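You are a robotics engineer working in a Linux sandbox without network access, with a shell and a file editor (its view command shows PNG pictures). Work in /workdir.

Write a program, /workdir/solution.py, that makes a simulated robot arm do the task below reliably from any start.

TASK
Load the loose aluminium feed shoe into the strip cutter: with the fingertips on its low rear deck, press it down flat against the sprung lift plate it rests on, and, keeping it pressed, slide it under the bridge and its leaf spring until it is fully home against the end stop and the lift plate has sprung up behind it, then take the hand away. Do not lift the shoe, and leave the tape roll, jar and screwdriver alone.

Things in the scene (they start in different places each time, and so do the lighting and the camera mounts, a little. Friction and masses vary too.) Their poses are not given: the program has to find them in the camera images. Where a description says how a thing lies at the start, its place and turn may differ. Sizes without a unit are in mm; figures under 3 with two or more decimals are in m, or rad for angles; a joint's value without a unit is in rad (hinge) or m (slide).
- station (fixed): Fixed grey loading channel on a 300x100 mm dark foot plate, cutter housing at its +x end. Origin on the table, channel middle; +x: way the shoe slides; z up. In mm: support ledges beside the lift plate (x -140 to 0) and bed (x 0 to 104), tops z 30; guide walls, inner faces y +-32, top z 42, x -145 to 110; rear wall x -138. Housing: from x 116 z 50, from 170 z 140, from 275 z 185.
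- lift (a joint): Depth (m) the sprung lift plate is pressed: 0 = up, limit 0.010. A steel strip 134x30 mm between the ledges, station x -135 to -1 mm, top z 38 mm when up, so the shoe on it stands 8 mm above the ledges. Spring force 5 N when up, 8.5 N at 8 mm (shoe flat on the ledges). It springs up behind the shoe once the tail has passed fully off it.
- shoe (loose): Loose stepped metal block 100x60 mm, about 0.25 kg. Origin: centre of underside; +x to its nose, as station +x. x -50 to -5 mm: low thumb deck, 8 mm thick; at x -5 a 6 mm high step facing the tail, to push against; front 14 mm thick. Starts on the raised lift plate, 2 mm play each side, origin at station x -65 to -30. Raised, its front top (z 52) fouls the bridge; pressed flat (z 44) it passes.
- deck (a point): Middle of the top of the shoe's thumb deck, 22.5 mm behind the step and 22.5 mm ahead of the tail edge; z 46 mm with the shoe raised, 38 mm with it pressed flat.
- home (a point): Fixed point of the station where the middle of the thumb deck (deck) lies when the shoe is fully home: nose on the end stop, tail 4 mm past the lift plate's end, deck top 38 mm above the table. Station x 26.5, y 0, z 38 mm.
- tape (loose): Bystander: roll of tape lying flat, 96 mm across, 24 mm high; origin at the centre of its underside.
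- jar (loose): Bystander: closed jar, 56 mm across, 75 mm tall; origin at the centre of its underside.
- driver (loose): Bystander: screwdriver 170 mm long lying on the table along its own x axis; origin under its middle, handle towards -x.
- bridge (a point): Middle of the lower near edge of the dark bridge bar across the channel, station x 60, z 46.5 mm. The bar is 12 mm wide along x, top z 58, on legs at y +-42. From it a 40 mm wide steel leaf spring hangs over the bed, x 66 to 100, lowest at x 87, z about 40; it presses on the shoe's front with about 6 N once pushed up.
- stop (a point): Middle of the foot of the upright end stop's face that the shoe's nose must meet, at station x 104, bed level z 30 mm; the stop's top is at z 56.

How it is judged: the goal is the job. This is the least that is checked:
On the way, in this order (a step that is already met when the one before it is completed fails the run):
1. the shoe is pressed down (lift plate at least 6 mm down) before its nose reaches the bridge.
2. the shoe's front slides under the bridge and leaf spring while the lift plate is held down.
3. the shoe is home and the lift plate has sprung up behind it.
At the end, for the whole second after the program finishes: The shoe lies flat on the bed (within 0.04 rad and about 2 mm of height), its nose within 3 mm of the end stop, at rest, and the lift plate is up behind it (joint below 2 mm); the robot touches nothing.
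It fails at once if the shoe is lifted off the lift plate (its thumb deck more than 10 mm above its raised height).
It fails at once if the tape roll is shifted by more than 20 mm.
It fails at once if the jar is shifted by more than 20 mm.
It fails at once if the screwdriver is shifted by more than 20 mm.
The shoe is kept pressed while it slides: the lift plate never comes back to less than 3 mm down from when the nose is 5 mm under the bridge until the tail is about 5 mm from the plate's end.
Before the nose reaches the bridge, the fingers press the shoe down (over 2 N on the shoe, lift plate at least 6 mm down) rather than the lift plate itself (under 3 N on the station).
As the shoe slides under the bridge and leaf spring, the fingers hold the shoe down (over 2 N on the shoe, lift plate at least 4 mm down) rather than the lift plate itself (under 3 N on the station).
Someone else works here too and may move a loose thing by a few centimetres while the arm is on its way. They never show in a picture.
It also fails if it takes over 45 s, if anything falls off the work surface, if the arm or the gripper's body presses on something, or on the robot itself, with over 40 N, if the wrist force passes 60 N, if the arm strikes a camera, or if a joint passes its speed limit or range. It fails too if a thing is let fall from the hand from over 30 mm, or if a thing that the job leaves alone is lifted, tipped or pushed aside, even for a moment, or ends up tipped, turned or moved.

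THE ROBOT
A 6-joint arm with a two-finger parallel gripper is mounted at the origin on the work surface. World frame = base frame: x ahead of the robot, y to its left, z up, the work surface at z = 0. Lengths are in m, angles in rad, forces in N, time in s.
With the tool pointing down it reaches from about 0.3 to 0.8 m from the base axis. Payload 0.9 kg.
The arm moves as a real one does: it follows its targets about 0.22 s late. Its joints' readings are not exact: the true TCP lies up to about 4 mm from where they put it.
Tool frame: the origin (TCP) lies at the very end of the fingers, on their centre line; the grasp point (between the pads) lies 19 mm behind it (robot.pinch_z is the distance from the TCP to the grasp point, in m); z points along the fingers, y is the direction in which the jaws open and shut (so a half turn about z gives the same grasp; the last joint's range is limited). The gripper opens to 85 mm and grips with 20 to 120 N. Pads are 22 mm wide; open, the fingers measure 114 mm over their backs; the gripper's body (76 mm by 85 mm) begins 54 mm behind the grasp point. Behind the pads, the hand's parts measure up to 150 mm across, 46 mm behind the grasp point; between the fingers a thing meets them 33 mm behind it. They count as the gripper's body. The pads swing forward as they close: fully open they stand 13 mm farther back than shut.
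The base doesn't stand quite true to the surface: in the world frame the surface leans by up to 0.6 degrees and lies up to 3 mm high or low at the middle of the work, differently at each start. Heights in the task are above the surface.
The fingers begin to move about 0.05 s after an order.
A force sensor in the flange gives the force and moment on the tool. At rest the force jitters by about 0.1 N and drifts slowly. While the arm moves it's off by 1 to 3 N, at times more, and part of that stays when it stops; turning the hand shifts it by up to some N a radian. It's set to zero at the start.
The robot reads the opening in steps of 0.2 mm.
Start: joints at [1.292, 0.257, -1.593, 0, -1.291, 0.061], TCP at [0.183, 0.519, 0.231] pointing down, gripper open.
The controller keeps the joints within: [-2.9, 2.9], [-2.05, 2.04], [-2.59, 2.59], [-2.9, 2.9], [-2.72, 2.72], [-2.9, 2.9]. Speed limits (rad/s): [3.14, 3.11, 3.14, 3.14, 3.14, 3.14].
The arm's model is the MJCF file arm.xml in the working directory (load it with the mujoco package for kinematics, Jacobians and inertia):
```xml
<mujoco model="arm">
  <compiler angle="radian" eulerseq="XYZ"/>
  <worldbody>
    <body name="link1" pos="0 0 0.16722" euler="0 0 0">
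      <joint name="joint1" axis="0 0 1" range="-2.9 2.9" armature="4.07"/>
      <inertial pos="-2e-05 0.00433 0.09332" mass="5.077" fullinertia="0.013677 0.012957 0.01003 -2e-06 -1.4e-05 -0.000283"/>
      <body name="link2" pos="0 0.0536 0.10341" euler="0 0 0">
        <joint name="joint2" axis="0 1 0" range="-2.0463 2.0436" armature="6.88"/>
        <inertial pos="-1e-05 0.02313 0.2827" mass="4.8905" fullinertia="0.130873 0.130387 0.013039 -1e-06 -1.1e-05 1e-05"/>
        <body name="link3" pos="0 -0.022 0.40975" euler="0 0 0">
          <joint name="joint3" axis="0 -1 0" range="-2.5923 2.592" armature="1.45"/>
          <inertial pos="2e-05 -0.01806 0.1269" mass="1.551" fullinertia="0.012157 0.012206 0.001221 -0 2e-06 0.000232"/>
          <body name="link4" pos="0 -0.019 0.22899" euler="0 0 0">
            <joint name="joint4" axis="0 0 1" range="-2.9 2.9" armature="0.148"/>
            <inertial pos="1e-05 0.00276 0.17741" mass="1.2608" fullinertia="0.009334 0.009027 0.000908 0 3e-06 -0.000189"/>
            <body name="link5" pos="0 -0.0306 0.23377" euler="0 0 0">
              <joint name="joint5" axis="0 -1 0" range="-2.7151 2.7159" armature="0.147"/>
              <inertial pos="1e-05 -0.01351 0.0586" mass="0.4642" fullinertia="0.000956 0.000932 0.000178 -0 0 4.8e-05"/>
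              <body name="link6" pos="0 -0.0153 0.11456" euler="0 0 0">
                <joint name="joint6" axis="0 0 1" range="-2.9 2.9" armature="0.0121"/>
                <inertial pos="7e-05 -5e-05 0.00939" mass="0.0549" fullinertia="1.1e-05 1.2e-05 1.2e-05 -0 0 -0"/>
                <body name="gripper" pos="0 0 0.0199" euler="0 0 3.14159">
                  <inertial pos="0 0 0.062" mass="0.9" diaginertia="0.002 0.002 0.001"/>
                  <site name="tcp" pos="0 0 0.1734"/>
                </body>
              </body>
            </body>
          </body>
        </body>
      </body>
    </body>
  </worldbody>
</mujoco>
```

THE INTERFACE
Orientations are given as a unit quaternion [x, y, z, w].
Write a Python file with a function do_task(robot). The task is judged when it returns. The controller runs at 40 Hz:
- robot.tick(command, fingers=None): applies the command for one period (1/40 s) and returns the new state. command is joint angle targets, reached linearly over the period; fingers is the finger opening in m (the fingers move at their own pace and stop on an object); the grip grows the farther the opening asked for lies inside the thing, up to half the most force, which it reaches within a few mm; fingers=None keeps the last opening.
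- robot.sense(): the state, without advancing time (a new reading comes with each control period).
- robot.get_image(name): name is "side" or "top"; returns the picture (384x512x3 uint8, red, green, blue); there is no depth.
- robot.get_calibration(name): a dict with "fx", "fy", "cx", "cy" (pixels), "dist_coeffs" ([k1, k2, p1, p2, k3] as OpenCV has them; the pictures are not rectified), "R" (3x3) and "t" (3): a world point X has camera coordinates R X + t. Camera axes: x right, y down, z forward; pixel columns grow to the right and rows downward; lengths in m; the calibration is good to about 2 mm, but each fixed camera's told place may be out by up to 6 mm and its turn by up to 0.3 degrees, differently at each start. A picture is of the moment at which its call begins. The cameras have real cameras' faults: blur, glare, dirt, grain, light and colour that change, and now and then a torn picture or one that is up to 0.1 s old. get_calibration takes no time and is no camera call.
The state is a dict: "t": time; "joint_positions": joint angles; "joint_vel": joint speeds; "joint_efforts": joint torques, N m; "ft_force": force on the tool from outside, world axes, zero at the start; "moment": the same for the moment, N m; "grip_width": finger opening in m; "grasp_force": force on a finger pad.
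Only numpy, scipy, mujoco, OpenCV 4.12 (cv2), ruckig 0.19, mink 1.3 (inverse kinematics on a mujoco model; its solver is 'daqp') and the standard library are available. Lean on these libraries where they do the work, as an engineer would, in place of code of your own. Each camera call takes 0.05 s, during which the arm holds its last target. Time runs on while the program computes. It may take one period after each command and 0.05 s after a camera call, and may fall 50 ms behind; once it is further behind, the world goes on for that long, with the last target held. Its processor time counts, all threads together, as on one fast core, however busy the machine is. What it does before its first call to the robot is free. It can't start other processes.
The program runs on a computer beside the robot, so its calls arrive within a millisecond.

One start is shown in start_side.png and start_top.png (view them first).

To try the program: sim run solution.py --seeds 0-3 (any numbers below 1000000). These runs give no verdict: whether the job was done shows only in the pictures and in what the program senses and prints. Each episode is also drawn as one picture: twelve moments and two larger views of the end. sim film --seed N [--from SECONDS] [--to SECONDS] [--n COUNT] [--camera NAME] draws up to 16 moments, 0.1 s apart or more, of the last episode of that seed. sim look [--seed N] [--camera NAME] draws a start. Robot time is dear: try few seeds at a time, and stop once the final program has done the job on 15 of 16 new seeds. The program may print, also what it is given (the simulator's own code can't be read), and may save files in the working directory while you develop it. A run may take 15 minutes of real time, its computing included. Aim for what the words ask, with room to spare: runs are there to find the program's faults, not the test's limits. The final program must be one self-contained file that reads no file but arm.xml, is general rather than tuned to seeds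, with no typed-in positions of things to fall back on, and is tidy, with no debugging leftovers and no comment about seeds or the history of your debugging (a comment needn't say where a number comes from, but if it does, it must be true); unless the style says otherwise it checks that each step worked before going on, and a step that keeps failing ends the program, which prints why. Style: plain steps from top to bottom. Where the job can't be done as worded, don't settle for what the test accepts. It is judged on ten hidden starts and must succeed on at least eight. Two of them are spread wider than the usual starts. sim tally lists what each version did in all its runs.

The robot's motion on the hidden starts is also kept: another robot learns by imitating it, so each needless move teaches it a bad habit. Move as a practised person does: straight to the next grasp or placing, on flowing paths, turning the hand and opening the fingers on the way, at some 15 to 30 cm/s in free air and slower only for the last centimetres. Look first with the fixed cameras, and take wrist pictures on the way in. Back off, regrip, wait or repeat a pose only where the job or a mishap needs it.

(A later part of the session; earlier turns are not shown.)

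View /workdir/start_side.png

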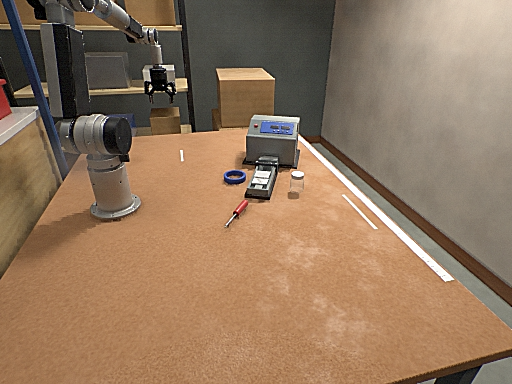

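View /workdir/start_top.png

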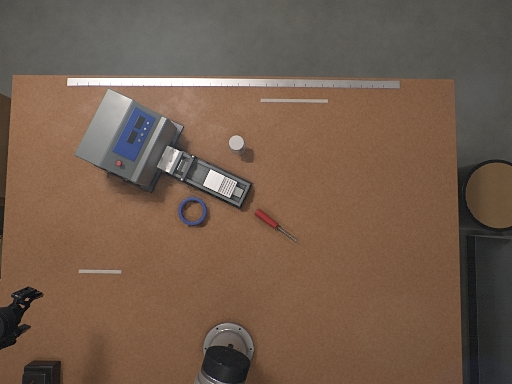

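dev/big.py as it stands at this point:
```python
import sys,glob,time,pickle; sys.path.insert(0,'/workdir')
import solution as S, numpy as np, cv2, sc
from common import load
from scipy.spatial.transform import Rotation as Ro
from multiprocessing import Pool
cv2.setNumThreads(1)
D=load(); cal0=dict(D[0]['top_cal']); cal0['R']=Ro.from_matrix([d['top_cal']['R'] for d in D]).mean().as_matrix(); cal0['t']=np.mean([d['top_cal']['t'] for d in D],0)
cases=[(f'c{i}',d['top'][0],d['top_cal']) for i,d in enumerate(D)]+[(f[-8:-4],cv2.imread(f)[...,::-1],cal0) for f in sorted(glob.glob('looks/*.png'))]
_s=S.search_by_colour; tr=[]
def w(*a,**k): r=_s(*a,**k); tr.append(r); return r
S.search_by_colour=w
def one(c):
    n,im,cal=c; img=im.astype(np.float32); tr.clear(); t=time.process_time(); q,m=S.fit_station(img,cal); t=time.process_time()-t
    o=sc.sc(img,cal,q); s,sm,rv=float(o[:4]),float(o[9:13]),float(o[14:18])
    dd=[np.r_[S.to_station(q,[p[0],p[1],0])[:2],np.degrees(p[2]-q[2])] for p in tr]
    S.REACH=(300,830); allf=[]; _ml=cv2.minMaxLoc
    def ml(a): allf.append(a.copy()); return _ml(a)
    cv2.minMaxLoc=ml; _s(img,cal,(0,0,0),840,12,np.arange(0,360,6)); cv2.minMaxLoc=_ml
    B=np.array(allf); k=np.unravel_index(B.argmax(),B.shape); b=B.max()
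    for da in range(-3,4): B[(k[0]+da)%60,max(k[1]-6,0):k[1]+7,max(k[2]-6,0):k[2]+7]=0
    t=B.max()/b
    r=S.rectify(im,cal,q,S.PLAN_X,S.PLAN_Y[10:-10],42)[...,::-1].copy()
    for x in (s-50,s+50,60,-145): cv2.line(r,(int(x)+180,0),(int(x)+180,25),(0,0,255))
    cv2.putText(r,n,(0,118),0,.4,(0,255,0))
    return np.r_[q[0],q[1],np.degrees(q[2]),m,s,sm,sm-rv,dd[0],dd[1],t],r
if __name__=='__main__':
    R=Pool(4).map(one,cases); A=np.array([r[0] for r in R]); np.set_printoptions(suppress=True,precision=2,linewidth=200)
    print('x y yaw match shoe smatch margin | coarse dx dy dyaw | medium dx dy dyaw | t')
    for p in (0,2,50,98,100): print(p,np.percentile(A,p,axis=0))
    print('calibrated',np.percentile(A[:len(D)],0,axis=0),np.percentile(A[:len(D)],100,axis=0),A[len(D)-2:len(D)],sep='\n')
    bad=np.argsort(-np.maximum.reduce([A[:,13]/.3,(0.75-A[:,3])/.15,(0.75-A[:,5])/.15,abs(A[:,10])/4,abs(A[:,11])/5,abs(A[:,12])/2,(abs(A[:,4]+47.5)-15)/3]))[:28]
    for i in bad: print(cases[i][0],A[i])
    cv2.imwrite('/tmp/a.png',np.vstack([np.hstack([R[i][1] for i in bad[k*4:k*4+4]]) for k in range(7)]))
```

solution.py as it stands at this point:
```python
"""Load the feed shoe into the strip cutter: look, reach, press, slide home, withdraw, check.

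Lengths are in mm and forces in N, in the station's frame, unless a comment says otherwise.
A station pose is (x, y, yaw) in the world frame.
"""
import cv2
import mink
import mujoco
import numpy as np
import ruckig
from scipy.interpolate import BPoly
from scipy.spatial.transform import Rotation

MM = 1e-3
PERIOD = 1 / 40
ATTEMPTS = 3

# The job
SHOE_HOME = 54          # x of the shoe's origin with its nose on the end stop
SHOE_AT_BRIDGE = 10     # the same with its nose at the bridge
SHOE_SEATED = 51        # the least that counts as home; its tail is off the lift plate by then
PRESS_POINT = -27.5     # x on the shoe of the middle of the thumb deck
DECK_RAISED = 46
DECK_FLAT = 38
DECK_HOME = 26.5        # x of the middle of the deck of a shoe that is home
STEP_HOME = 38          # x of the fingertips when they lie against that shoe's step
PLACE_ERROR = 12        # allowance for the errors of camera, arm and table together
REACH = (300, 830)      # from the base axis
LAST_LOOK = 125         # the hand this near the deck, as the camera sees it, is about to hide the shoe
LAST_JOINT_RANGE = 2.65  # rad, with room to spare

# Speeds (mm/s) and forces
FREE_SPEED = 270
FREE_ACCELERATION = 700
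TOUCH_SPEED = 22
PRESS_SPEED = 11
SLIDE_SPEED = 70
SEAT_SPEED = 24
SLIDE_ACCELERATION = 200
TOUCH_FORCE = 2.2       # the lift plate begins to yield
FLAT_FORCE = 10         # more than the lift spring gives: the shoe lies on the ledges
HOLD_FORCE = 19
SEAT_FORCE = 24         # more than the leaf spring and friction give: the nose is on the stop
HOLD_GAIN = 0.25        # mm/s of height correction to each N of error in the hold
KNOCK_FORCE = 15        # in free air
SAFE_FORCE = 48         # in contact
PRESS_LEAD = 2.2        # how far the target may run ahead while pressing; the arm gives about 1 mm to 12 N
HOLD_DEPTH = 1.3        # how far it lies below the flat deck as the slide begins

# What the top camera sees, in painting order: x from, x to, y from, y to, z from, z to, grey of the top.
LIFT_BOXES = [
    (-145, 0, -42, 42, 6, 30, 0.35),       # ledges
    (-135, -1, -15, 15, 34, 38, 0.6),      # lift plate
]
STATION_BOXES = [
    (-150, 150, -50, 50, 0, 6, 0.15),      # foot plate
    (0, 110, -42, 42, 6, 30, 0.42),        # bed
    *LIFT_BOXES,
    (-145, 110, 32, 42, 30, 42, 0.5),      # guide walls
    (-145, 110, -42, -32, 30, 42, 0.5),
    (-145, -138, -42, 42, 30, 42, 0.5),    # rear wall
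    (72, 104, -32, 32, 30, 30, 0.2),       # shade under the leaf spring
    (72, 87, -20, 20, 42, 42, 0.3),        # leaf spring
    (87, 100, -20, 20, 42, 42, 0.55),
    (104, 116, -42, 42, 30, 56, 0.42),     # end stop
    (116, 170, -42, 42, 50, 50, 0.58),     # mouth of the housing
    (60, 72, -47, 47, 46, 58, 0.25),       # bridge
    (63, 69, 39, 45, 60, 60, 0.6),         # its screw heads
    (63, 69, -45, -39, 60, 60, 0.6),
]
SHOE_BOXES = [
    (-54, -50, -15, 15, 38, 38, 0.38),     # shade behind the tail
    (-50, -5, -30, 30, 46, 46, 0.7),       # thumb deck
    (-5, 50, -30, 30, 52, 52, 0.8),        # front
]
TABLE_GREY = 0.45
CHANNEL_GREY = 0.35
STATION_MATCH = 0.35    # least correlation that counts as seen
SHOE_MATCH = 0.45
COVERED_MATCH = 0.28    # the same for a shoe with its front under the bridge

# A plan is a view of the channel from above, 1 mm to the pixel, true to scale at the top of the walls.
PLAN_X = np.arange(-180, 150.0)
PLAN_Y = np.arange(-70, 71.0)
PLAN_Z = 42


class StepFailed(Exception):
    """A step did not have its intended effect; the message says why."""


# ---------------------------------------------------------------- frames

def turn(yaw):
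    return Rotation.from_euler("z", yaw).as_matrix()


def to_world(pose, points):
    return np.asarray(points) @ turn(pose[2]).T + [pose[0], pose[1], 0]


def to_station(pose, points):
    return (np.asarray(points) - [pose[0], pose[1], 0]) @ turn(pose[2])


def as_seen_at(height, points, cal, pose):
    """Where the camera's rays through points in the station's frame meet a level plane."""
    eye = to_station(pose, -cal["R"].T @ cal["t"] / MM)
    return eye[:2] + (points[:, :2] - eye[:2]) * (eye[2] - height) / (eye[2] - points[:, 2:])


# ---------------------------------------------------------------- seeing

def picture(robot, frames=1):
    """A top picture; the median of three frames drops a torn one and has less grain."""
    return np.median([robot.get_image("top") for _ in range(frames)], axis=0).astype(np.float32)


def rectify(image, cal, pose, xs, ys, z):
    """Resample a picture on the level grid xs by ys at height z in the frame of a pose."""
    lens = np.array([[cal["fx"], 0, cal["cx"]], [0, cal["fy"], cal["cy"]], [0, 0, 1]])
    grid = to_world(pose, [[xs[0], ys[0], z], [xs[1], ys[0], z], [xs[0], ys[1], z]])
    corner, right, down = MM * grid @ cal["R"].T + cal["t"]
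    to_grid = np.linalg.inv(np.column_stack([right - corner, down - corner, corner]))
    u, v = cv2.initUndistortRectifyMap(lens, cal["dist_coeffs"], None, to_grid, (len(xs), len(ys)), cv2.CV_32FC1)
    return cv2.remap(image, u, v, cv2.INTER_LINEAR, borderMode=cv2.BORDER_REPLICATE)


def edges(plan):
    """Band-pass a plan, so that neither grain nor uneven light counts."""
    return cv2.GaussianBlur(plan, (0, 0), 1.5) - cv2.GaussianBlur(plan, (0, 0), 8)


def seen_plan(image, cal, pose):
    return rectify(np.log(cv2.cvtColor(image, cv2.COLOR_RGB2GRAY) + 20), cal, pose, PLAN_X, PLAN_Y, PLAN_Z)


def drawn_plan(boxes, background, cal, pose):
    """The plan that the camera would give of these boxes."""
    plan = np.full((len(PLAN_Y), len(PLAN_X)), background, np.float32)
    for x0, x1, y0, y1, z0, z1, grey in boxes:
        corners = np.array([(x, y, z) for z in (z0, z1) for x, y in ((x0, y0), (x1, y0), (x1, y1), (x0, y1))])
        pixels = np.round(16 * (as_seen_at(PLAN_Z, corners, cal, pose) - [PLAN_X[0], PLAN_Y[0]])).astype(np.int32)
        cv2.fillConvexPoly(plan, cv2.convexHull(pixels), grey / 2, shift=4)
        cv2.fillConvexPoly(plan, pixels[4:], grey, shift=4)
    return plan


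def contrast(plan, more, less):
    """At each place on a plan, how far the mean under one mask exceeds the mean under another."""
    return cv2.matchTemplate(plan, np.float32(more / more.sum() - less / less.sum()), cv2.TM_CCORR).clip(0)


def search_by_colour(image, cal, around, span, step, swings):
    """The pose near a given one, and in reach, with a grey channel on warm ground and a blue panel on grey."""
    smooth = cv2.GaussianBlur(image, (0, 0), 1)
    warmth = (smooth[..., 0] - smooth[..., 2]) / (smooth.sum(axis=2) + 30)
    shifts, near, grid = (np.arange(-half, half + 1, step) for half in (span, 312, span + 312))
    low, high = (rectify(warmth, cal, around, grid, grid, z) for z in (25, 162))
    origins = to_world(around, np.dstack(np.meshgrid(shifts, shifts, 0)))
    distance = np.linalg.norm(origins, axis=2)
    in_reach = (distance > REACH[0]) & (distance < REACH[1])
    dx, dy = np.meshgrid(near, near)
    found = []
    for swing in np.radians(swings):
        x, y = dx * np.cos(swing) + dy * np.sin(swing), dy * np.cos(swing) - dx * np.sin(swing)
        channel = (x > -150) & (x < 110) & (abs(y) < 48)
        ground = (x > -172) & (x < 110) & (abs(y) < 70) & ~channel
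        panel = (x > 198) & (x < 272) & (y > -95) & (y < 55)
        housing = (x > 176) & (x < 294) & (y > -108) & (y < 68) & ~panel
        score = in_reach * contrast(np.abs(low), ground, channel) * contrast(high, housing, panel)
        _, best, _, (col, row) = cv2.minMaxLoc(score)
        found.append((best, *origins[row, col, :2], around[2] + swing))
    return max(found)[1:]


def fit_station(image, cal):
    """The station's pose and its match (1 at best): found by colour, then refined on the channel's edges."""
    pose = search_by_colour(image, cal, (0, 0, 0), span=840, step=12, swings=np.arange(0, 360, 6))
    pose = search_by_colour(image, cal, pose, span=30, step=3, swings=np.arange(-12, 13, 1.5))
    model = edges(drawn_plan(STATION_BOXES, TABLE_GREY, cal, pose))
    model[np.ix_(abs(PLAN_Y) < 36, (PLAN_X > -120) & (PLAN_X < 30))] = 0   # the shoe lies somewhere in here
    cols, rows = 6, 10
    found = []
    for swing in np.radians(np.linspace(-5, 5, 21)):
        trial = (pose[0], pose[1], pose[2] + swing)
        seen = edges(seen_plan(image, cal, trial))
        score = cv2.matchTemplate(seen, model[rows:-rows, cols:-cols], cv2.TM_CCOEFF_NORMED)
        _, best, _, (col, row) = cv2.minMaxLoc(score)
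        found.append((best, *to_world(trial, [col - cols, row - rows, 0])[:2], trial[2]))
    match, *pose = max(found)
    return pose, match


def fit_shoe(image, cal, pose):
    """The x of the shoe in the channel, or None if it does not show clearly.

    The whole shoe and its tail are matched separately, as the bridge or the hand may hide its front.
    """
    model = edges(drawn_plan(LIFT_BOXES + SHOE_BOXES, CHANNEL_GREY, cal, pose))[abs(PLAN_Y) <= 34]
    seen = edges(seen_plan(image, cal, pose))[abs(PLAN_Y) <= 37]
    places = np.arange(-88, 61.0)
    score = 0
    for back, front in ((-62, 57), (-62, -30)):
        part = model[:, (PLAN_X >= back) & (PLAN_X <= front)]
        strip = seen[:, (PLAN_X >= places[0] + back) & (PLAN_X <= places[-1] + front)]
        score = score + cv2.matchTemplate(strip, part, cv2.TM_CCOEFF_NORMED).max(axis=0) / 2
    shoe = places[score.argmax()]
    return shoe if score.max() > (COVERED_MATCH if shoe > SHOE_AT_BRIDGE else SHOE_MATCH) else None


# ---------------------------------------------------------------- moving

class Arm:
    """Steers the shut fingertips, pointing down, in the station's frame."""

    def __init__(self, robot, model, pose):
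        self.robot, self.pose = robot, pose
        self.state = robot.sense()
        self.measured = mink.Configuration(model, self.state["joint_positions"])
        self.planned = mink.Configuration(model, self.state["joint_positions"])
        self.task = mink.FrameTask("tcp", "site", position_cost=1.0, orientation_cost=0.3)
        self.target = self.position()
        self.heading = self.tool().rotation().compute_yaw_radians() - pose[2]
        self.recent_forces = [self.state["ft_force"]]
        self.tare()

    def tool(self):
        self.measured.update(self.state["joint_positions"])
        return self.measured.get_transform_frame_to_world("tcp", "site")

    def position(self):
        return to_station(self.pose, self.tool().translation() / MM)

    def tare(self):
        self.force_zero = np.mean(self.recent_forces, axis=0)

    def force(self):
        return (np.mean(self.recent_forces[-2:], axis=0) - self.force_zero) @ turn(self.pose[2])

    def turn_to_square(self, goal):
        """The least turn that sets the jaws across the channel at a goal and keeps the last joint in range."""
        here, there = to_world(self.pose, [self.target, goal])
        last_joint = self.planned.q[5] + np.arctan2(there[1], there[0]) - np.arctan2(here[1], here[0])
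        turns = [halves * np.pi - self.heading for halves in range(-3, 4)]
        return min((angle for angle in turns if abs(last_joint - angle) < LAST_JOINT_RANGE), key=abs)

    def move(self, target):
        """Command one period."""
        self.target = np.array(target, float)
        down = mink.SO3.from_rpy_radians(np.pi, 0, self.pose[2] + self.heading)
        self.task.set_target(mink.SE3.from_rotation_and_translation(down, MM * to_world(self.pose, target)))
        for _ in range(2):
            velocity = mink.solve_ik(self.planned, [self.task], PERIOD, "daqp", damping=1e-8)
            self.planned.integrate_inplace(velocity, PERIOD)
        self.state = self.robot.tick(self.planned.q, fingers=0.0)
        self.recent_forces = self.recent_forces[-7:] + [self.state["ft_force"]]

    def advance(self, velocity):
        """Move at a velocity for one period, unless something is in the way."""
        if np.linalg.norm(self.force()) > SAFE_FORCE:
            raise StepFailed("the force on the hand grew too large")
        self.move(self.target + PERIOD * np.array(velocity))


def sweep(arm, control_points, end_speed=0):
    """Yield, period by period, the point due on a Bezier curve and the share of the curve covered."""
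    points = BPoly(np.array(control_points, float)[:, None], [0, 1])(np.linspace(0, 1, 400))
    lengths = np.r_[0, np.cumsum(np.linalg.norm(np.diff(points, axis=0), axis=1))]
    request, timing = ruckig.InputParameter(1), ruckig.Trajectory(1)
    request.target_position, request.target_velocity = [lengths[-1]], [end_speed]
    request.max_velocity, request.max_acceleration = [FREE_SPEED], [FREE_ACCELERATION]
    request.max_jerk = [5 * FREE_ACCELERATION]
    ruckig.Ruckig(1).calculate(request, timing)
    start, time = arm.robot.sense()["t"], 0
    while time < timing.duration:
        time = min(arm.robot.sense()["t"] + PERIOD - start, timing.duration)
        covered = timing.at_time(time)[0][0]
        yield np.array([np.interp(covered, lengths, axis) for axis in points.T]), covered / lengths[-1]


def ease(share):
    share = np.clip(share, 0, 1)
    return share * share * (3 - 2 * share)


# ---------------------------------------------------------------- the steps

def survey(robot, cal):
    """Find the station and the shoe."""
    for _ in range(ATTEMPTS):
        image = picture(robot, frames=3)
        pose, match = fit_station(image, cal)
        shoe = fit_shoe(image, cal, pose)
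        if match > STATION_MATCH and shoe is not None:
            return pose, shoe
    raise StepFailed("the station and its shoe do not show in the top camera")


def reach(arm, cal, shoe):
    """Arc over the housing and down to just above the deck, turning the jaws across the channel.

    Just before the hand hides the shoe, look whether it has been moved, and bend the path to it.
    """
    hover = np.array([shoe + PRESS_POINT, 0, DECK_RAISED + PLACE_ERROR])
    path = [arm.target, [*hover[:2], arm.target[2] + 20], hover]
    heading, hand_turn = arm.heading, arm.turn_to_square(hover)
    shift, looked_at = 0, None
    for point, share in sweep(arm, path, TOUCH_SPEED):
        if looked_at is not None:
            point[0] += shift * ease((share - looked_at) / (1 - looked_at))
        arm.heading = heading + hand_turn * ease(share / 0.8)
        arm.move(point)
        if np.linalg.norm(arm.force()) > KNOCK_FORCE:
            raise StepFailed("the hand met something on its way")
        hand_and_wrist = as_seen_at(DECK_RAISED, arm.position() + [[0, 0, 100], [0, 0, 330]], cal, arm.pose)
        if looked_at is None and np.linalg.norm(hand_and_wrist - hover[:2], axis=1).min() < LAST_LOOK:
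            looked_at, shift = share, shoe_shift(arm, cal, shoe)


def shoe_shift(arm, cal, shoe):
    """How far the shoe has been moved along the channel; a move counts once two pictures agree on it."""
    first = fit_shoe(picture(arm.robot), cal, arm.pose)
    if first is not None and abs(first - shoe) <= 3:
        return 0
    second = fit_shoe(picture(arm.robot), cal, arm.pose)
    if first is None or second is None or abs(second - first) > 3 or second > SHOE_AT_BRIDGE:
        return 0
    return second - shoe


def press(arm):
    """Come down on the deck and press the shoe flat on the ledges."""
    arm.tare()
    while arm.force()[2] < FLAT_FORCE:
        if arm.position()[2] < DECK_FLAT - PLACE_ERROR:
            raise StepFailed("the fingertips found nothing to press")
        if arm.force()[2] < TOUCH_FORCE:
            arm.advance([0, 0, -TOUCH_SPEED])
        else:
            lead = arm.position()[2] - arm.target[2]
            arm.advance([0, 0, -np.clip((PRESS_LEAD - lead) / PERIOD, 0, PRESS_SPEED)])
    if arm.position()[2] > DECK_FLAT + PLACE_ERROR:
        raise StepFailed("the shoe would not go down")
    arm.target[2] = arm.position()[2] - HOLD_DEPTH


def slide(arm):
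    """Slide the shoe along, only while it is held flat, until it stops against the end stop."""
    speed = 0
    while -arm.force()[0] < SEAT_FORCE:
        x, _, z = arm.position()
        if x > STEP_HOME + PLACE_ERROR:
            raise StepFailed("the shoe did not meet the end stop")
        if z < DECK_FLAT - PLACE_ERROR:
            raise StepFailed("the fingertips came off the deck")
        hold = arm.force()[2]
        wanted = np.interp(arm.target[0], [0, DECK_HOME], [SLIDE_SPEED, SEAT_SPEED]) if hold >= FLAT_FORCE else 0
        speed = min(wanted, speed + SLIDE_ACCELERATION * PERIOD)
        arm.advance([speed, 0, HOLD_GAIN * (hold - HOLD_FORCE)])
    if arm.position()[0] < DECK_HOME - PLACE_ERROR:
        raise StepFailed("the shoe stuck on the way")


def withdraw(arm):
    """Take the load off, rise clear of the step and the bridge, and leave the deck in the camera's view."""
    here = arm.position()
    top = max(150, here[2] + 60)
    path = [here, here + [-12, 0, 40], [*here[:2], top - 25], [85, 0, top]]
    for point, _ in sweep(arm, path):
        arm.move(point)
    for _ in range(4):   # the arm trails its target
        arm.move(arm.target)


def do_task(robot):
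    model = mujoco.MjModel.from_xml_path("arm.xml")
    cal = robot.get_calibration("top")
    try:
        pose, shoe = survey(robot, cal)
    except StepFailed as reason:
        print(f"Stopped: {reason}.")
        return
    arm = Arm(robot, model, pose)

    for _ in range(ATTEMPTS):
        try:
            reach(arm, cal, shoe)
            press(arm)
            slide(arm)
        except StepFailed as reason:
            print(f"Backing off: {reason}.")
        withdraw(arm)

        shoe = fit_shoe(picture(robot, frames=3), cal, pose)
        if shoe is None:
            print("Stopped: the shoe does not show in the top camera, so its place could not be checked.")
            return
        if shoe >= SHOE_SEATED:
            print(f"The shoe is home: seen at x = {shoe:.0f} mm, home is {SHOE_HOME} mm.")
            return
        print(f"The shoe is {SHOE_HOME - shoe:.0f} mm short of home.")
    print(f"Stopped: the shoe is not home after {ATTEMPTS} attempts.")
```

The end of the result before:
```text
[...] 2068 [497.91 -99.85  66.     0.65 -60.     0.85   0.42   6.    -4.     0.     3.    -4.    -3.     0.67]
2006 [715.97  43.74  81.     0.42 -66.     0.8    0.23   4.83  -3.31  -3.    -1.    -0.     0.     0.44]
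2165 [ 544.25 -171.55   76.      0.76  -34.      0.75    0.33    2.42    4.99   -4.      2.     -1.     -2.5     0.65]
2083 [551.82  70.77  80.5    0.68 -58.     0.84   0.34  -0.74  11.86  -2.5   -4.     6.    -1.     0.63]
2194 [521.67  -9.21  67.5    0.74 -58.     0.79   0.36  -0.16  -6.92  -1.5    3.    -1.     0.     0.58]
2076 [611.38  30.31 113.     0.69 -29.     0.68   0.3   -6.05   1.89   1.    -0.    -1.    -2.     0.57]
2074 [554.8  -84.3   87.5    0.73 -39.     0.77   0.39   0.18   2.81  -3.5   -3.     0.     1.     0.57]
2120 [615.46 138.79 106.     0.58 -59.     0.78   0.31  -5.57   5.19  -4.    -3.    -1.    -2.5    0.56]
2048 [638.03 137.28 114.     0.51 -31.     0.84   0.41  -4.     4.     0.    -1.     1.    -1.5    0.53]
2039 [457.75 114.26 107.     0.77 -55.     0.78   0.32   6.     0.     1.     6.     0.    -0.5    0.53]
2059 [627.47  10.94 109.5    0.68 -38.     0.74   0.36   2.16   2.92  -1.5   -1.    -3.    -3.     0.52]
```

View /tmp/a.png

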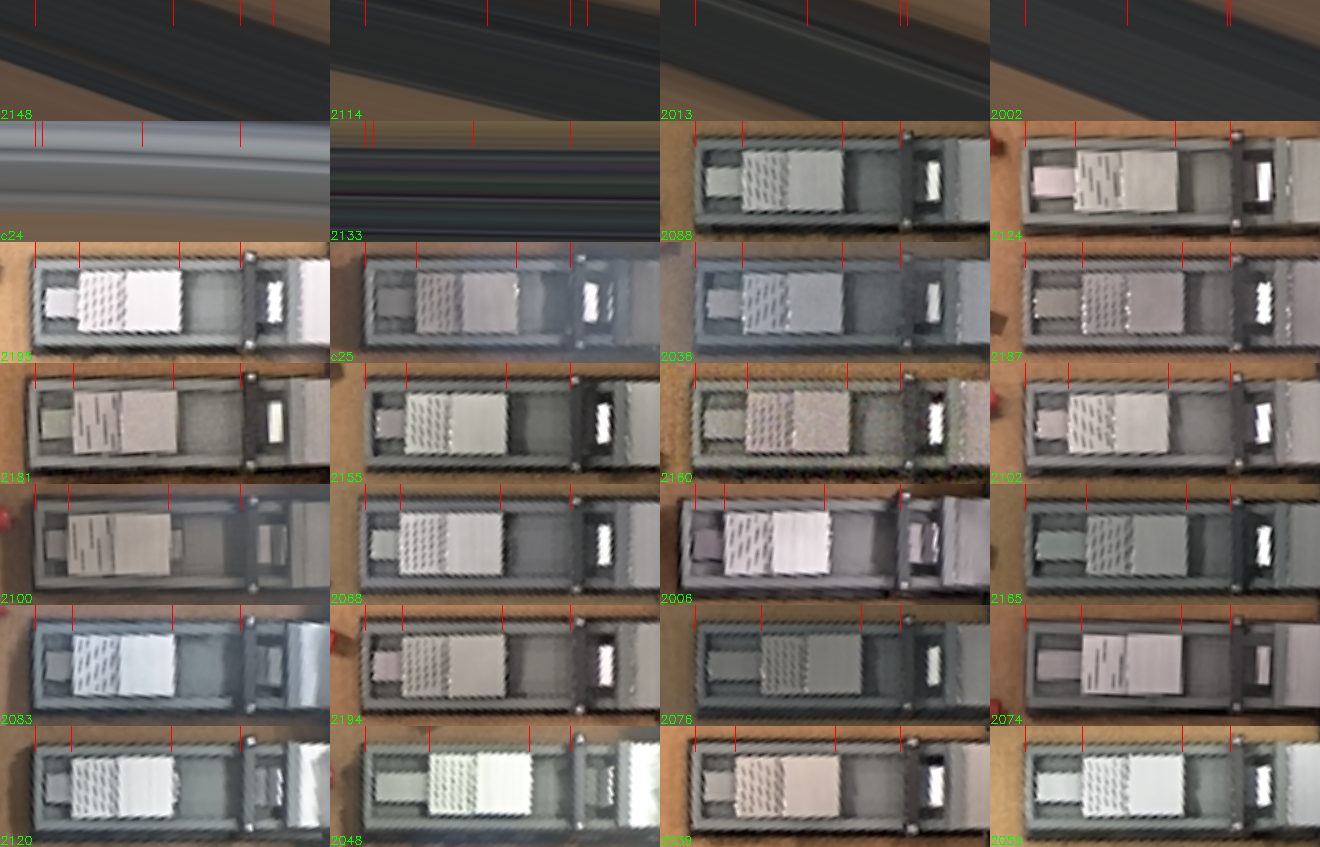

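```bash
cd /workdir; sed -i 's/cv2.remap(image, u, v, cv2.INTER_LINEAR, borderMode=cv2.BORDER_REPLICATE)/cv2.remap(image, u, v, cv2.INTER_LINEAR)/' solution.py; cd dev; sed -i 's/    t=B.max()\/b/    t=B.max()\/b; j=np.unravel_index(B.argmax(),B.shape)\n    if t>.55: print(n,round(t,2),"rival",j[0]*6,j[2]*12-840,j[1]*12-840,"best",k[0]*6,k[2]*12-840,k[1]*12-840)/' big.py; python big.py
```

View /tmp/a.png

```text
2013 0.8 rival 294 312 96 best 108 492 -96
2036 0.84 rival 78 624 24 best 78 612 -84
2124 0.94 rival 0 636 216 best 90 648 -168
2133 0.99 rival 90 -132 -396 best 90 -132 -612
2068 0.67 rival 60 552 0 best 66 504 -96
2074 0.57 rival 84 564 12 best 84 552 -84
2076 0.57 rival 108 576 120 best 114 612 24
2148 0.9 rival 312 492 492 best 270 528 432
2187 0.76 rival 66 564 -36 best 66 528 -132
2194 0.58 rival 66 564 96 best 66 528 -12
2195 0.88 rival 66 672 84 best 78 636 -24
c24 1.0 rival 60 552 12 best 0 648 336
2002 0.9 rival 90 -132 -396 best 318 552 564
2088 0.94 rival 102 588 24 best 102 612 -84
2114 0.89 rival 270 672 324 best 78 696 36
2155 0.73 rival 108 468 -60 best 108 504 -156
2165 0.65 rival 72 576 -72 best 72 540 -168
2102 0.69 rival 96 576 120 best 102 588 12
2181 0.76 rival 90 576 240 best 96 576 132
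x y yaw match shoe smatch margin | coarse dx dy dyaw | medium dx dy dyaw | t
0 [-149.9  -603.61   -2.5     0.06  -66.      0.21    0.     -8.95  -18.25   -5.5    -6.    -10.     -5.      0.2 ]
2 [ 438.07 -181.77   64.5     0.37  -64.      0.61    0.18   -7.3    -8.96   -4.25   -4.     -3.5    -3.      0.22]
50 [552.   -37.49  88.5    0.71 -48.     0.77   0.34   0.91  -1.    -1.     0.     0.    -0.5    0.31]
98 [685.72 160.45 115.25   0.8  -29.     0.85   0.45   9.41   8.62   3.     6.     3.5    1.     0.9 ]
100 [715.97 557.38 323.     0.82  60.     0.86   0.48  12.1   16.17   5.5    6.    10.     3.     1.  ]
calibrated
[ 461.25 -123.     -2.5     0.06  -63.      0.31    0.14   -7.84   -8.1    -4.     -3.     -6.     -2.      0.22]
[692.86 330.22 113.     0.81 -14.     0.83   0.42   5.86   7.     2.5    5.     6.     2.5    1.  ]
[[645.74 330.22  -2.5    0.06 -14.     0.31   0.14   2.     5.87   2.5    5.     6.     2.5    1.  ]
 [555.97  -1.78  74.5    0.58 -44.     0.75   0.28   3.86  -7.26  -2.5   -2.    -4.    -1.     0.51]]
2133 [-149.9  -603.61   87.5     0.13   60.      0.3     0.     -7.6   -18.25    2.5    -2.     -9.     -0.5     0.99]
2148 [511.65 434.38 273.5    0.12   6.     0.44   0.19   3.37  16.17  -3.5    6.    10.    -5.     0.9 ]
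c24 [645.74 330.22  -2.5    0.06 -14.     0.31   0.14   2.     5.87   2.5    5.     6.     2.5    1.  ]
2002 [535.11 557.38 323.     0.09 -19.     0.21   0.1    9.5   15.45  -5.     3.    10.    -2.     0.9 ]
2088 [608.57 -77.66 104.5    0.76 -48.     0.73   0.4   -6.99  -1.74  -2.5   -1.    -2.    -4.     0.94]
2124 [ 642.15 -164.2    94.      0.77  -45.      0.71    0.43   -4.19   -5.57   -4.      2.     -3.     -2.5     0.94]
2114 [678.3   31.11  75.     0.32 -57.     0.85   0.31   9.31 -15.83   3.     6.   -10.     3.     0.89]
2195 [635.32 -20.97  72.5    0.75 -51.     0.78   0.43  -2.68  -1.56   5.5    3.     2.     1.     0.88]
2036 [605.94 -78.66  80.     0.71 -48.     0.75   0.39  -4.21  -6.89  -2.    -1.    -1.    -3.5    0.84]
2013 [489.77 -99.08 112.5    0.64 -37.     0.81   0.36   1.99  -3.24  -4.5   -1.    -3.    -3.     0.8 ]
2187 [ 519.48 -129.44   68.5     0.79  -38.      0.74    0.38    0.74   -8.86   -2.5     4.     -3.     -4.      0.76]
2181 [575.79 122.96  94.5    0.65 -57.     0.77   0.29   9.    -0.92   1.5    6.    -1.     0.     0.76]
2155 [ 501.8  -155.67  107.5     0.79  -54.      0.83    0.46   -0.97   -2.      0.5    -1.      1.      0.5     0.73]
2102 [591.12  16.74 101.5    0.77 -52.     0.66   0.35  -4.03   4.     0.5   -4.     1.    -1.     0.69]
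2068 [497.91 -99.85  66.     0.65 -60.     0.85   0.42   6.    -4.     0.     3.    -4.    -3.     0.67]
2006 [715.97  43.74  81.     0.42 -66.     0.8    0.23   4.83  -3.31  -3.    -1.    -0.     0.     0.44]
2165 [ 544.25 -171.55   76.      0.76  -34.      0.75    0.33    2.42    4.99   -4.      2.     -1.     -2.5     0.65]
2194 [521.67  -9.21  67.5    0.74 -58.     0.79   0.36  -0.16  -6.92  -1.5    3.    -1.     0.     0.58]
2076 [611.38  30.31 113.     0.69 -29.     0.68   0.3   -6.05   1.89   1.    -0.    -1.    -2.     0.57]
2074 [554.8  -84.3   87.5    0.73 -39.     0.77   0.39   0.18   2.81  -3.5   -3.     0.     1.     0.57]
2039 [457.75 114.26 107.     0.77 -55.     0.78   0.32   6.     0.     1.     6.     0.    -0.5    0.53]
2160 [674.87 -83.87  68.5    0.7  -43.     0.75   0.36  -1.17   2.63   3.5    5.     0.     0.5    0.53]
2059 [627.47  10.94 109.5    0.68 -38.     0.74   0.36   2.16   2.92  -1.5   -1.    -3.    -3.     0.52]
2120 [615.46 138.79 106.     0.58 -59.     0.78   0.31  -5.57   5.19  -4.    -3.    -1.    -2.5    0.51]
c25 [555.97  -1.78  74.5    0.58 -44.     0.75   0.28   3.86  -7.26  -2.5   -2.    -4.    -1.     0.51]
2175 [486.64 -75.68  76.5    0.8  -52.     0.72   0.37  -6.84  -7.16   1.5   -1.    -1.     0.     0.51]
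c19 [608.04  34.48  67.5    0.79 -55.     0.8    0.39   2.92  -3.08  -1.5    0.     0.     0.     0.51]
2083 [551.82  70.77  80.5    0.68 -58.     0.84   0.34  -0.74  11.86  -2.5   -4.     6.    -1.     0.5 ]
```

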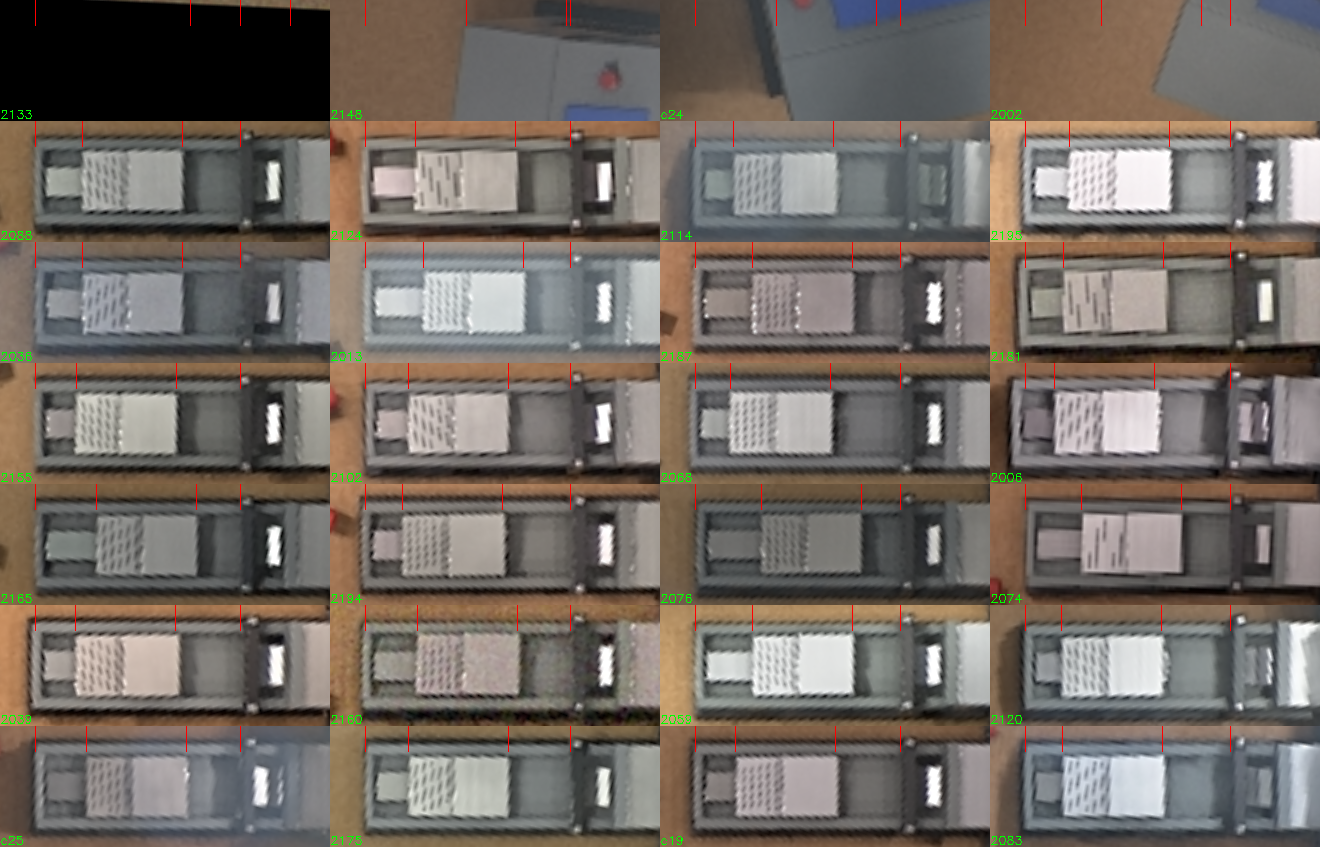

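```bash
cd /workdir; sed -i 's/contrast(np.abs(low), ground/contrast(low, ground/' solution.py; cd dev; python big.py
```

View /tmp/a.png

```text
2088 0.95 rival 102 588 24 best 102 612 -84
2068 0.66 rival 60 552 0 best 66 504 -96
2074 0.57 rival 84 564 12 best 84 552 -84
2076 0.56 rival 108 576 132 best 114 612 24
2155 0.73 rival 108 468 -60 best 108 504 -156
2165 0.67 rival 72 576 -72 best 72 540 -168
c24 0.57 rival 0 648 252 best 72 588 -12
2002 0.94 rival 72 528 120 best 102 588 492
2102 0.69 rival 96 576 120 best 102 588 12
2181 0.76 rival 90 576 240 best 96 576 132
2036 0.67 rival 78 624 24 best 78 612 -84
2124 0.94 rival 0 636 216 best 90 648 -168
2133 0.57 rival 0 648 108 best 78 552 -144
2187 0.76 rival 66 564 -36 best 66 528 -132
2194 0.58 rival 66 564 96 best 66 528 -12
2195 0.88 rival 72 672 84 best 78 636 -24
x y yaw match shoe smatch margin | coarse dx dy dyaw | medium dx dy dyaw | t
0 [ 418.41 -204.89   63.5     0.08  -66.      0.22    0.11   -8.95  -16.22   -5.5    -6.    -10.     -4.      0.2 ]
2 [ 438.86 -176.08   64.75    0.51  -64.      0.64    0.21   -7.     -8.08   -4.     -4.     -3.     -2.75    0.21]
50 [554.66 -37.49  88.5    0.71 -48.     0.77   0.34   0.93  -1.    -0.5    0.     0.     0.     0.31]
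98 [685.72 138.14 115.     0.8  -30.     0.85   0.46   9.6    7.49   3.25   6.     2.     1.     0.76]
100 [715.97 487.42 116.     0.82  20.     0.87   0.48  12.1   16.86   5.5    6.     5.     4.5    0.95]
calibrated
[ 461.25 -123.     65.      0.57  -63.      0.7     0.18   -7.84   -8.1    -4.     -3.     -3.     -1.      0.2 ]
[692.86 166.55 113.     0.81 -30.     0.85   0.43   5.86  16.86   3.5    2.     5.     1.5    0.57]
[[603.3  -19.9   74.5    0.57 -46.     0.85   0.37   3.52  16.86  -2.5   -0.     5.    -1.     0.57]
 [556.82  -1.99  74.5    0.58 -44.     0.76   0.29   0.63   5.17   3.5   -2.    -1.     0.5    0.49]]
2002 [572.25 487.42  97.5    0.08  20.     0.22   0.11   2.48 -16.22   4.5    5.   -10.     4.5    0.94]
2088 [608.57 -77.66 104.5    0.76 -48.     0.73   0.4   -6.99  -1.74  -2.5   -1.    -2.    -4.     0.95]
2124 [ 642.15 -164.2    94.      0.77  -45.      0.71    0.43   -4.19   -5.57   -4.      2.     -3.     -2.5     0.94]
2195 [635.32 -20.97  72.5    0.75 -51.     0.78   0.43  -2.68  -1.56   5.5    3.     2.     1.     0.88]
2187 [ 519.48 -129.44   68.5     0.79  -38.      0.74    0.38    0.74   -8.86   -2.5     4.     -3.     -4.      0.76]
2181 [575.79 122.96  94.5    0.65 -57.     0.77   0.29   9.    -0.92   1.5    6.    -1.     0.     0.76]
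2155 [ 501.8  -155.67  107.5     0.79  -54.      0.83    0.46   -0.97   -2.      0.5    -1.      1.      0.5     0.73]
2102 [591.12  16.74 101.5    0.77 -52.     0.66   0.35  -4.03   4.     0.5   -4.     1.    -1.     0.69]
2036 [605.94 -78.66  80.     0.71 -48.     0.75   0.39  -4.21  -6.89  -2.    -1.    -1.    -3.5    0.67]
2165 [ 544.25 -171.55   76.      0.76  -34.      0.75    0.33    2.42    4.99   -4.      2.     -1.     -2.5     0.67]
2068 [497.91 -99.85  66.     0.65 -60.     0.85   0.42   6.    -4.     0.     3.    -4.    -3.     0.66]
2006 [715.97  43.74  81.     0.42 -66.     0.8    0.23   4.83  -3.31  -3.    -1.    -0.     0.     0.38]
2194 [521.67  -9.21  67.5    0.74 -58.     0.79   0.36  -0.16  -6.92  -1.5    3.    -1.     0.     0.58]
2133 [ 548.28 -142.13   79.5     0.51  -45.      0.87    0.46   -1.16   -4.     -1.5    -1.      2.      0.      0.57]
2074 [554.8  -84.3   87.5    0.73 -39.     0.77   0.39   0.18   2.81  -3.5   -3.     0.     1.     0.57]
c24 [603.3  -19.9   74.5    0.57 -46.     0.85   0.37   3.52  16.86  -2.5   -0.     5.    -1.     0.57]
2076 [611.38  30.31 113.     0.69 -29.     0.68   0.3   -6.05   1.89   1.    -0.    -1.    -2.     0.56]
2114 [675.27  33.22  75.5    0.47 -58.     0.85   0.31   1.87   3.87   2.5    5.     1.    -0.5    0.46]
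2148 [653.28  71.04 101.     0.65 -54.     0.7    0.2    1.95   5.     1.     2.     2.    -0.5    0.55]
2013 [489.69 -98.86 112.5    0.65 -37.     0.81   0.36   1.76  -3.23  -4.5   -1.     0.     0.     0.53]
2039 [457.75 114.26 107.     0.77 -55.     0.78   0.32   6.     0.     1.     6.     0.    -0.5    0.53]
2160 [674.87 -83.87  68.5    0.7  -43.     0.75   0.36  -1.17   2.63   3.5    5.     0.     0.5    0.53]
2059 [627.47  10.94 109.5    0.68 -38.     0.74   0.36   2.16   2.92  -1.5   -1.    -3.    -3.     0.52]
2175 [486.64 -75.68  76.5    0.8  -52.     0.72   0.37  -6.84  -7.16   1.5   -1.    -1.     0.     0.52]
c19 [608.04  34.48  67.5    0.79 -55.     0.8    0.39   2.92  -3.08  -1.5    0.     0.     0.     0.51]
2131 [614.   -56.99  89.5    0.73 -52.     0.74   0.34  -2.92 -10.03   0.5   -0.    -1.    -1.     0.49]
c25 [556.82  -1.99  74.5    0.58 -44.     0.76   0.29   0.63   5.17   3.5   -2.    -1.     0.5    0.49]
2042 [ 595.13 -156.93   69.      0.76  -55.      0.7     0.37   -1.69    6.99   -3.     -2.      1.     -1.5     0.49]
```

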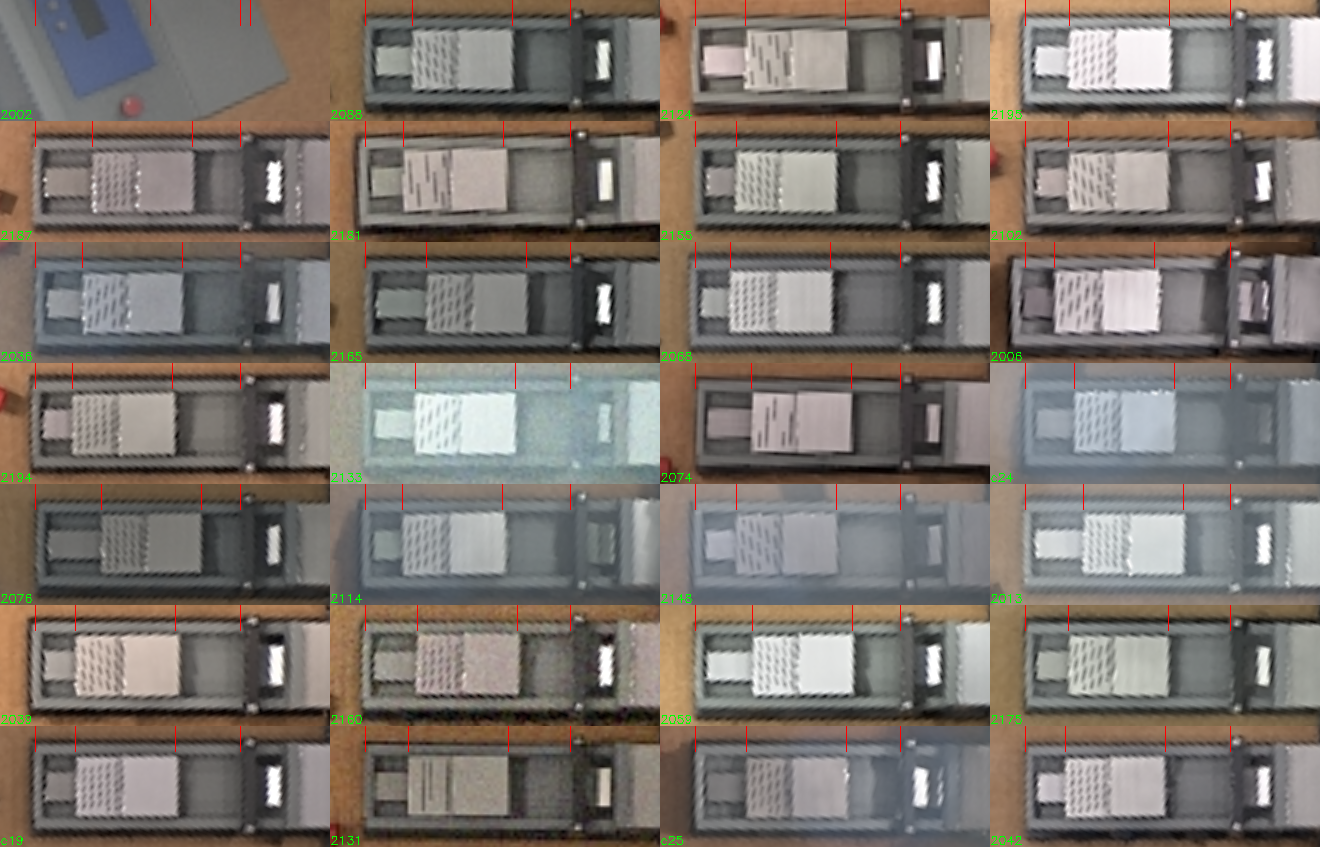

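```bash
cd /workdir; python - <<'E'
s=open('solution.py').read()
a=s.index('def search_by_colour('); b=s.index('def fit_shoe(')
s=s[:a]+'''def search_by_colour(image, cal, around, span, step, swings):
    """Poses near a given one with a grey channel on warm ground and a blue panel on grey, the likeliest first."""
    smooth = cv2.GaussianBlur(image, (0, 0), 1)
    warmth = (smooth[..., 0] - smooth[..., 2]) / (smooth.sum(axis=2) + 30)
    shifts, near, grid = (np.arange(-half, half + 1, step) for half in (span, 312, span + 312))
    low, high = (rectify(warmth, cal, around, grid, grid, z) for z in (25, 162))
    dx, dy = np.meshgrid(near, near)
    scores = []
    for swing in swings:
        x, y = dx * np.cos(swing) + dy * np.sin(swing), dy * np.cos(swing) - dx * np.sin(swing)
        channel = (x > -150) & (x < 110) & (abs(y) < 48)
        ground = (x > -172) & (x < 110) & (abs(y) < 70) & ~channel
        panel = (x > 198) & (x < 272) & (y > -95) & (y < 55)
        housing = (x > 176) & (x < 294) & (y > -108) & (y < 68) & ~panel
        scores.append(contrast(low, ground, channel) * contrast(high, housing, panel))
    poses = to_world(around, np.dstack(np.meshgrid(shifts, shifts, 0)))
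    distance = np.linalg.norm(poses, axis=2)
    poses[..., 2] = around[2] + swings[np.argmax(scores, axis=0)]
    score = np.max(scores, axis=0) * ((distance > REACH[0]) & (distance < REACH[1]))
    peaks = score == cv2.dilate(score, np.ones((9, 9)))
    return poses[peaks][np.argsort(-score[peaks])]


def refine_by_edges(image, cal, pose):
    """Shift and turn a station pose until the drawn channel fits. Returns the match (1 at best) and the pose."""
    model = edges(drawn_plan(STATION_BOXES, TABLE_GREY, cal, pose))
    model[np.ix_(abs(PLAN_Y) < 36, (PLAN_X > -120) & (PLAN_X < 30))] = 0   # the shoe lies somewhere in here
    cols, rows = 6, 10
    found = []
    for yaw in pose[2] + np.radians(np.linspace(-5, 5, 21)):
        trial = (pose[0], pose[1], yaw)
        seen = edges(seen_plan(image, cal, trial))
        score = cv2.matchTemplate(seen, model[rows:-rows, cols:-cols], cv2.TM_CCOEFF_NORMED)
        _, match, _, (col, row) = cv2.minMaxLoc(score)
        found.append((match, (*to_world(trial, [col - cols, row - rows, 0])[:2], yaw)))
    return max(found)


def fit_station(image, cal):
    """The match and pose of the station: colour proposes places on the table, the channel's edges decide."""
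    found = []
    for rough in search_by_colour(image, cal, (0, 0, 0), 840, 12, np.radians(np.arange(0, 360, 6)))[:4]:
        closer = search_by_colour(image, cal, rough, 30, 3, np.radians(np.linspace(-12, 12, 17)))[0]
        found.append(refine_by_edges(image, cal, closer))
        if found[-1][0] > SURE_MATCH:
            break
    return max(found)


'''+s[b:]
s=s.replace("pose, match = fit_station(image, cal)","match, pose = fit_station(image, cal)")
s=s.replace("STATION_MATCH = 0.35    # least correlation that counts as seen\n","SURE_MATCH = 0.62       # correlation at which no other place for the station need be tried\nSTATION_MATCH = 0.35    # least correlation that counts as seen\n")
open('solution.py','w').write(s)
E
cat > dev/big2.py <<'E'
from big import *
import big
S.search_by_colour=big._s
_r=S.refine_by_edges; rr=[]
def w2(i,c,p): r=_r(i,c,p); rr.append((r,p)); return r
S.refine_by_edges=w2
def one(c):
    n,im,cal=c; img=im.astype(np.float32); rr.clear(); t=time.process_time(); m,q=S.fit_station(img,cal); t=time.process_time()-t
    o=sc.sc(img,cal,q); s,sm,rv=float(o[:4]),float(o[9:13]),float(o[14:18]); rr.sort(key=lambda x:-x[0][0]); p=rr[0][1]
    r=S.rectify(im,cal,q,S.PLAN_X,S.PLAN_Y[10:-10],42)[...,::-1].copy()
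    for x in (s-50,s+50,60,-145): cv2.line(r,(int(x)+180,0),(int(x)+180,25),(0,0,255))
    cv2.putText(r,n,(0,118),0,.4,(0,255,0))
    return np.r_[q[0],q[1],np.degrees(q[2]),m,s,sm,sm-rv,S.to_station(q,[p[0],p[1],0])[:2],np.degrees(p[2]-q[2]),rr[1][0][0] if len(rr)>1 else 0,t],r
R=Pool(4).map(one,cases); A=np.array([r[0] for r in R]); np.set_printoptions(suppress=True,precision=2,linewidth=200)
print('x y yaw match shoe smatch margin medium(dx dy dyaw) second t')
for p in (0,2,50,98,100): print(p,np.percentile(A,p,axis=0))
bad=np.argsort(A[:,3]-A[:,10])[:16]
for i in bad: print(cases[i][0],A[i])
cv2.imwrite('/tmp/a.png',np.vstack([np.hstack([R[i][1] for i in bad[k*4:k*4+4]]) for k in range(4)]))
E
cd dev; python big2.py
```

View /tmp/a.png

```text
x y yaw match shoe smatch margin medium(dx dy dyaw) second t
0 [ 418.41 -204.89   63.5     0.42  -66.      0.59    0.17   -6.     -4.     -4.      0.      0.2 ]
2 [ 438.86 -176.08   64.75    0.51  -64.      0.65    0.21   -4.     -3.     -2.75    0.      0.2 ]
50 [553.29 -37.49  88.25   0.71 -48.     0.77   0.34   0.     0.     0.     0.     0.23]
98 [685.72 137.02 115.     0.8  -30.     0.85   0.46   6.     2.     1.     0.36   0.9 ]
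100 [715.97 166.55 116.     0.82 -29.     0.88   0.48   6.     5.     1.5    0.4    1.02]
2006 [715.97  43.74  81.     0.42 -66.     0.8    0.23  -1.    -0.     0.     0.31   0.69]
2003 [564.11 110.18 115.     0.51 -31.     0.86   0.48   6.    -1.     0.5    0.32   0.79]
2025 [636.69  62.73 106.     0.57 -30.     0.77   0.25   6.     1.    -1.     0.37   0.77]
2018 [634.09 -84.82 115.5    0.61 -60.     0.78   0.3   -3.     1.     0.     0.4    0.69]
2151 [591.22  98.08  80.     0.59 -63.     0.82   0.25   6.    -1.    -0.5    0.37   0.65]
2109 [594.86 -94.15  79.     0.6  -45.     0.81   0.36   5.    -0.     0.5    0.37   0.99]
2199 [561.17 -26.24  72.     0.62 -56.     0.79   0.27   0.     1.     0.     0.38   0.69]
2045 [ 649.   -134.86   97.      0.55  -32.      0.74    0.34   -3.     -1.     -1.      0.31    0.64]
2118 [633.36  49.91  69.     0.62 -46.     0.84   0.37   2.    -0.     0.     0.36   0.89]
2147 [608.37 -13.62 114.5    0.59 -60.     0.82   0.34   3.    -1.    -0.5    0.33   0.64]
2191 [605.93   7.    88.     0.6  -54.     0.72   0.26   2.    -0.    -1.     0.34   0.65]
2197 [592.5  -81.8   75.5    0.62 -50.     0.83   0.32   5.     1.    -0.5    0.34   0.67]
2125 [580.95  37.03 103.     0.6  -36.     0.77   0.37   3.    -1.     0.5    0.33   0.71]
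2156 [676.32  92.15 107.     0.54 -59.     0.79   0.31   5.     0.    -0.5    0.26   0.9 ]
2171 [496.54 119.85 115.     0.6  -51.     0.82   0.29   5.     1.     0.5    0.31   0.66]
2065 [649.97  42.01  89.5    0.58 -51.     0.8    0.29   3.    -1.    -1.     0.29   0.64]
```

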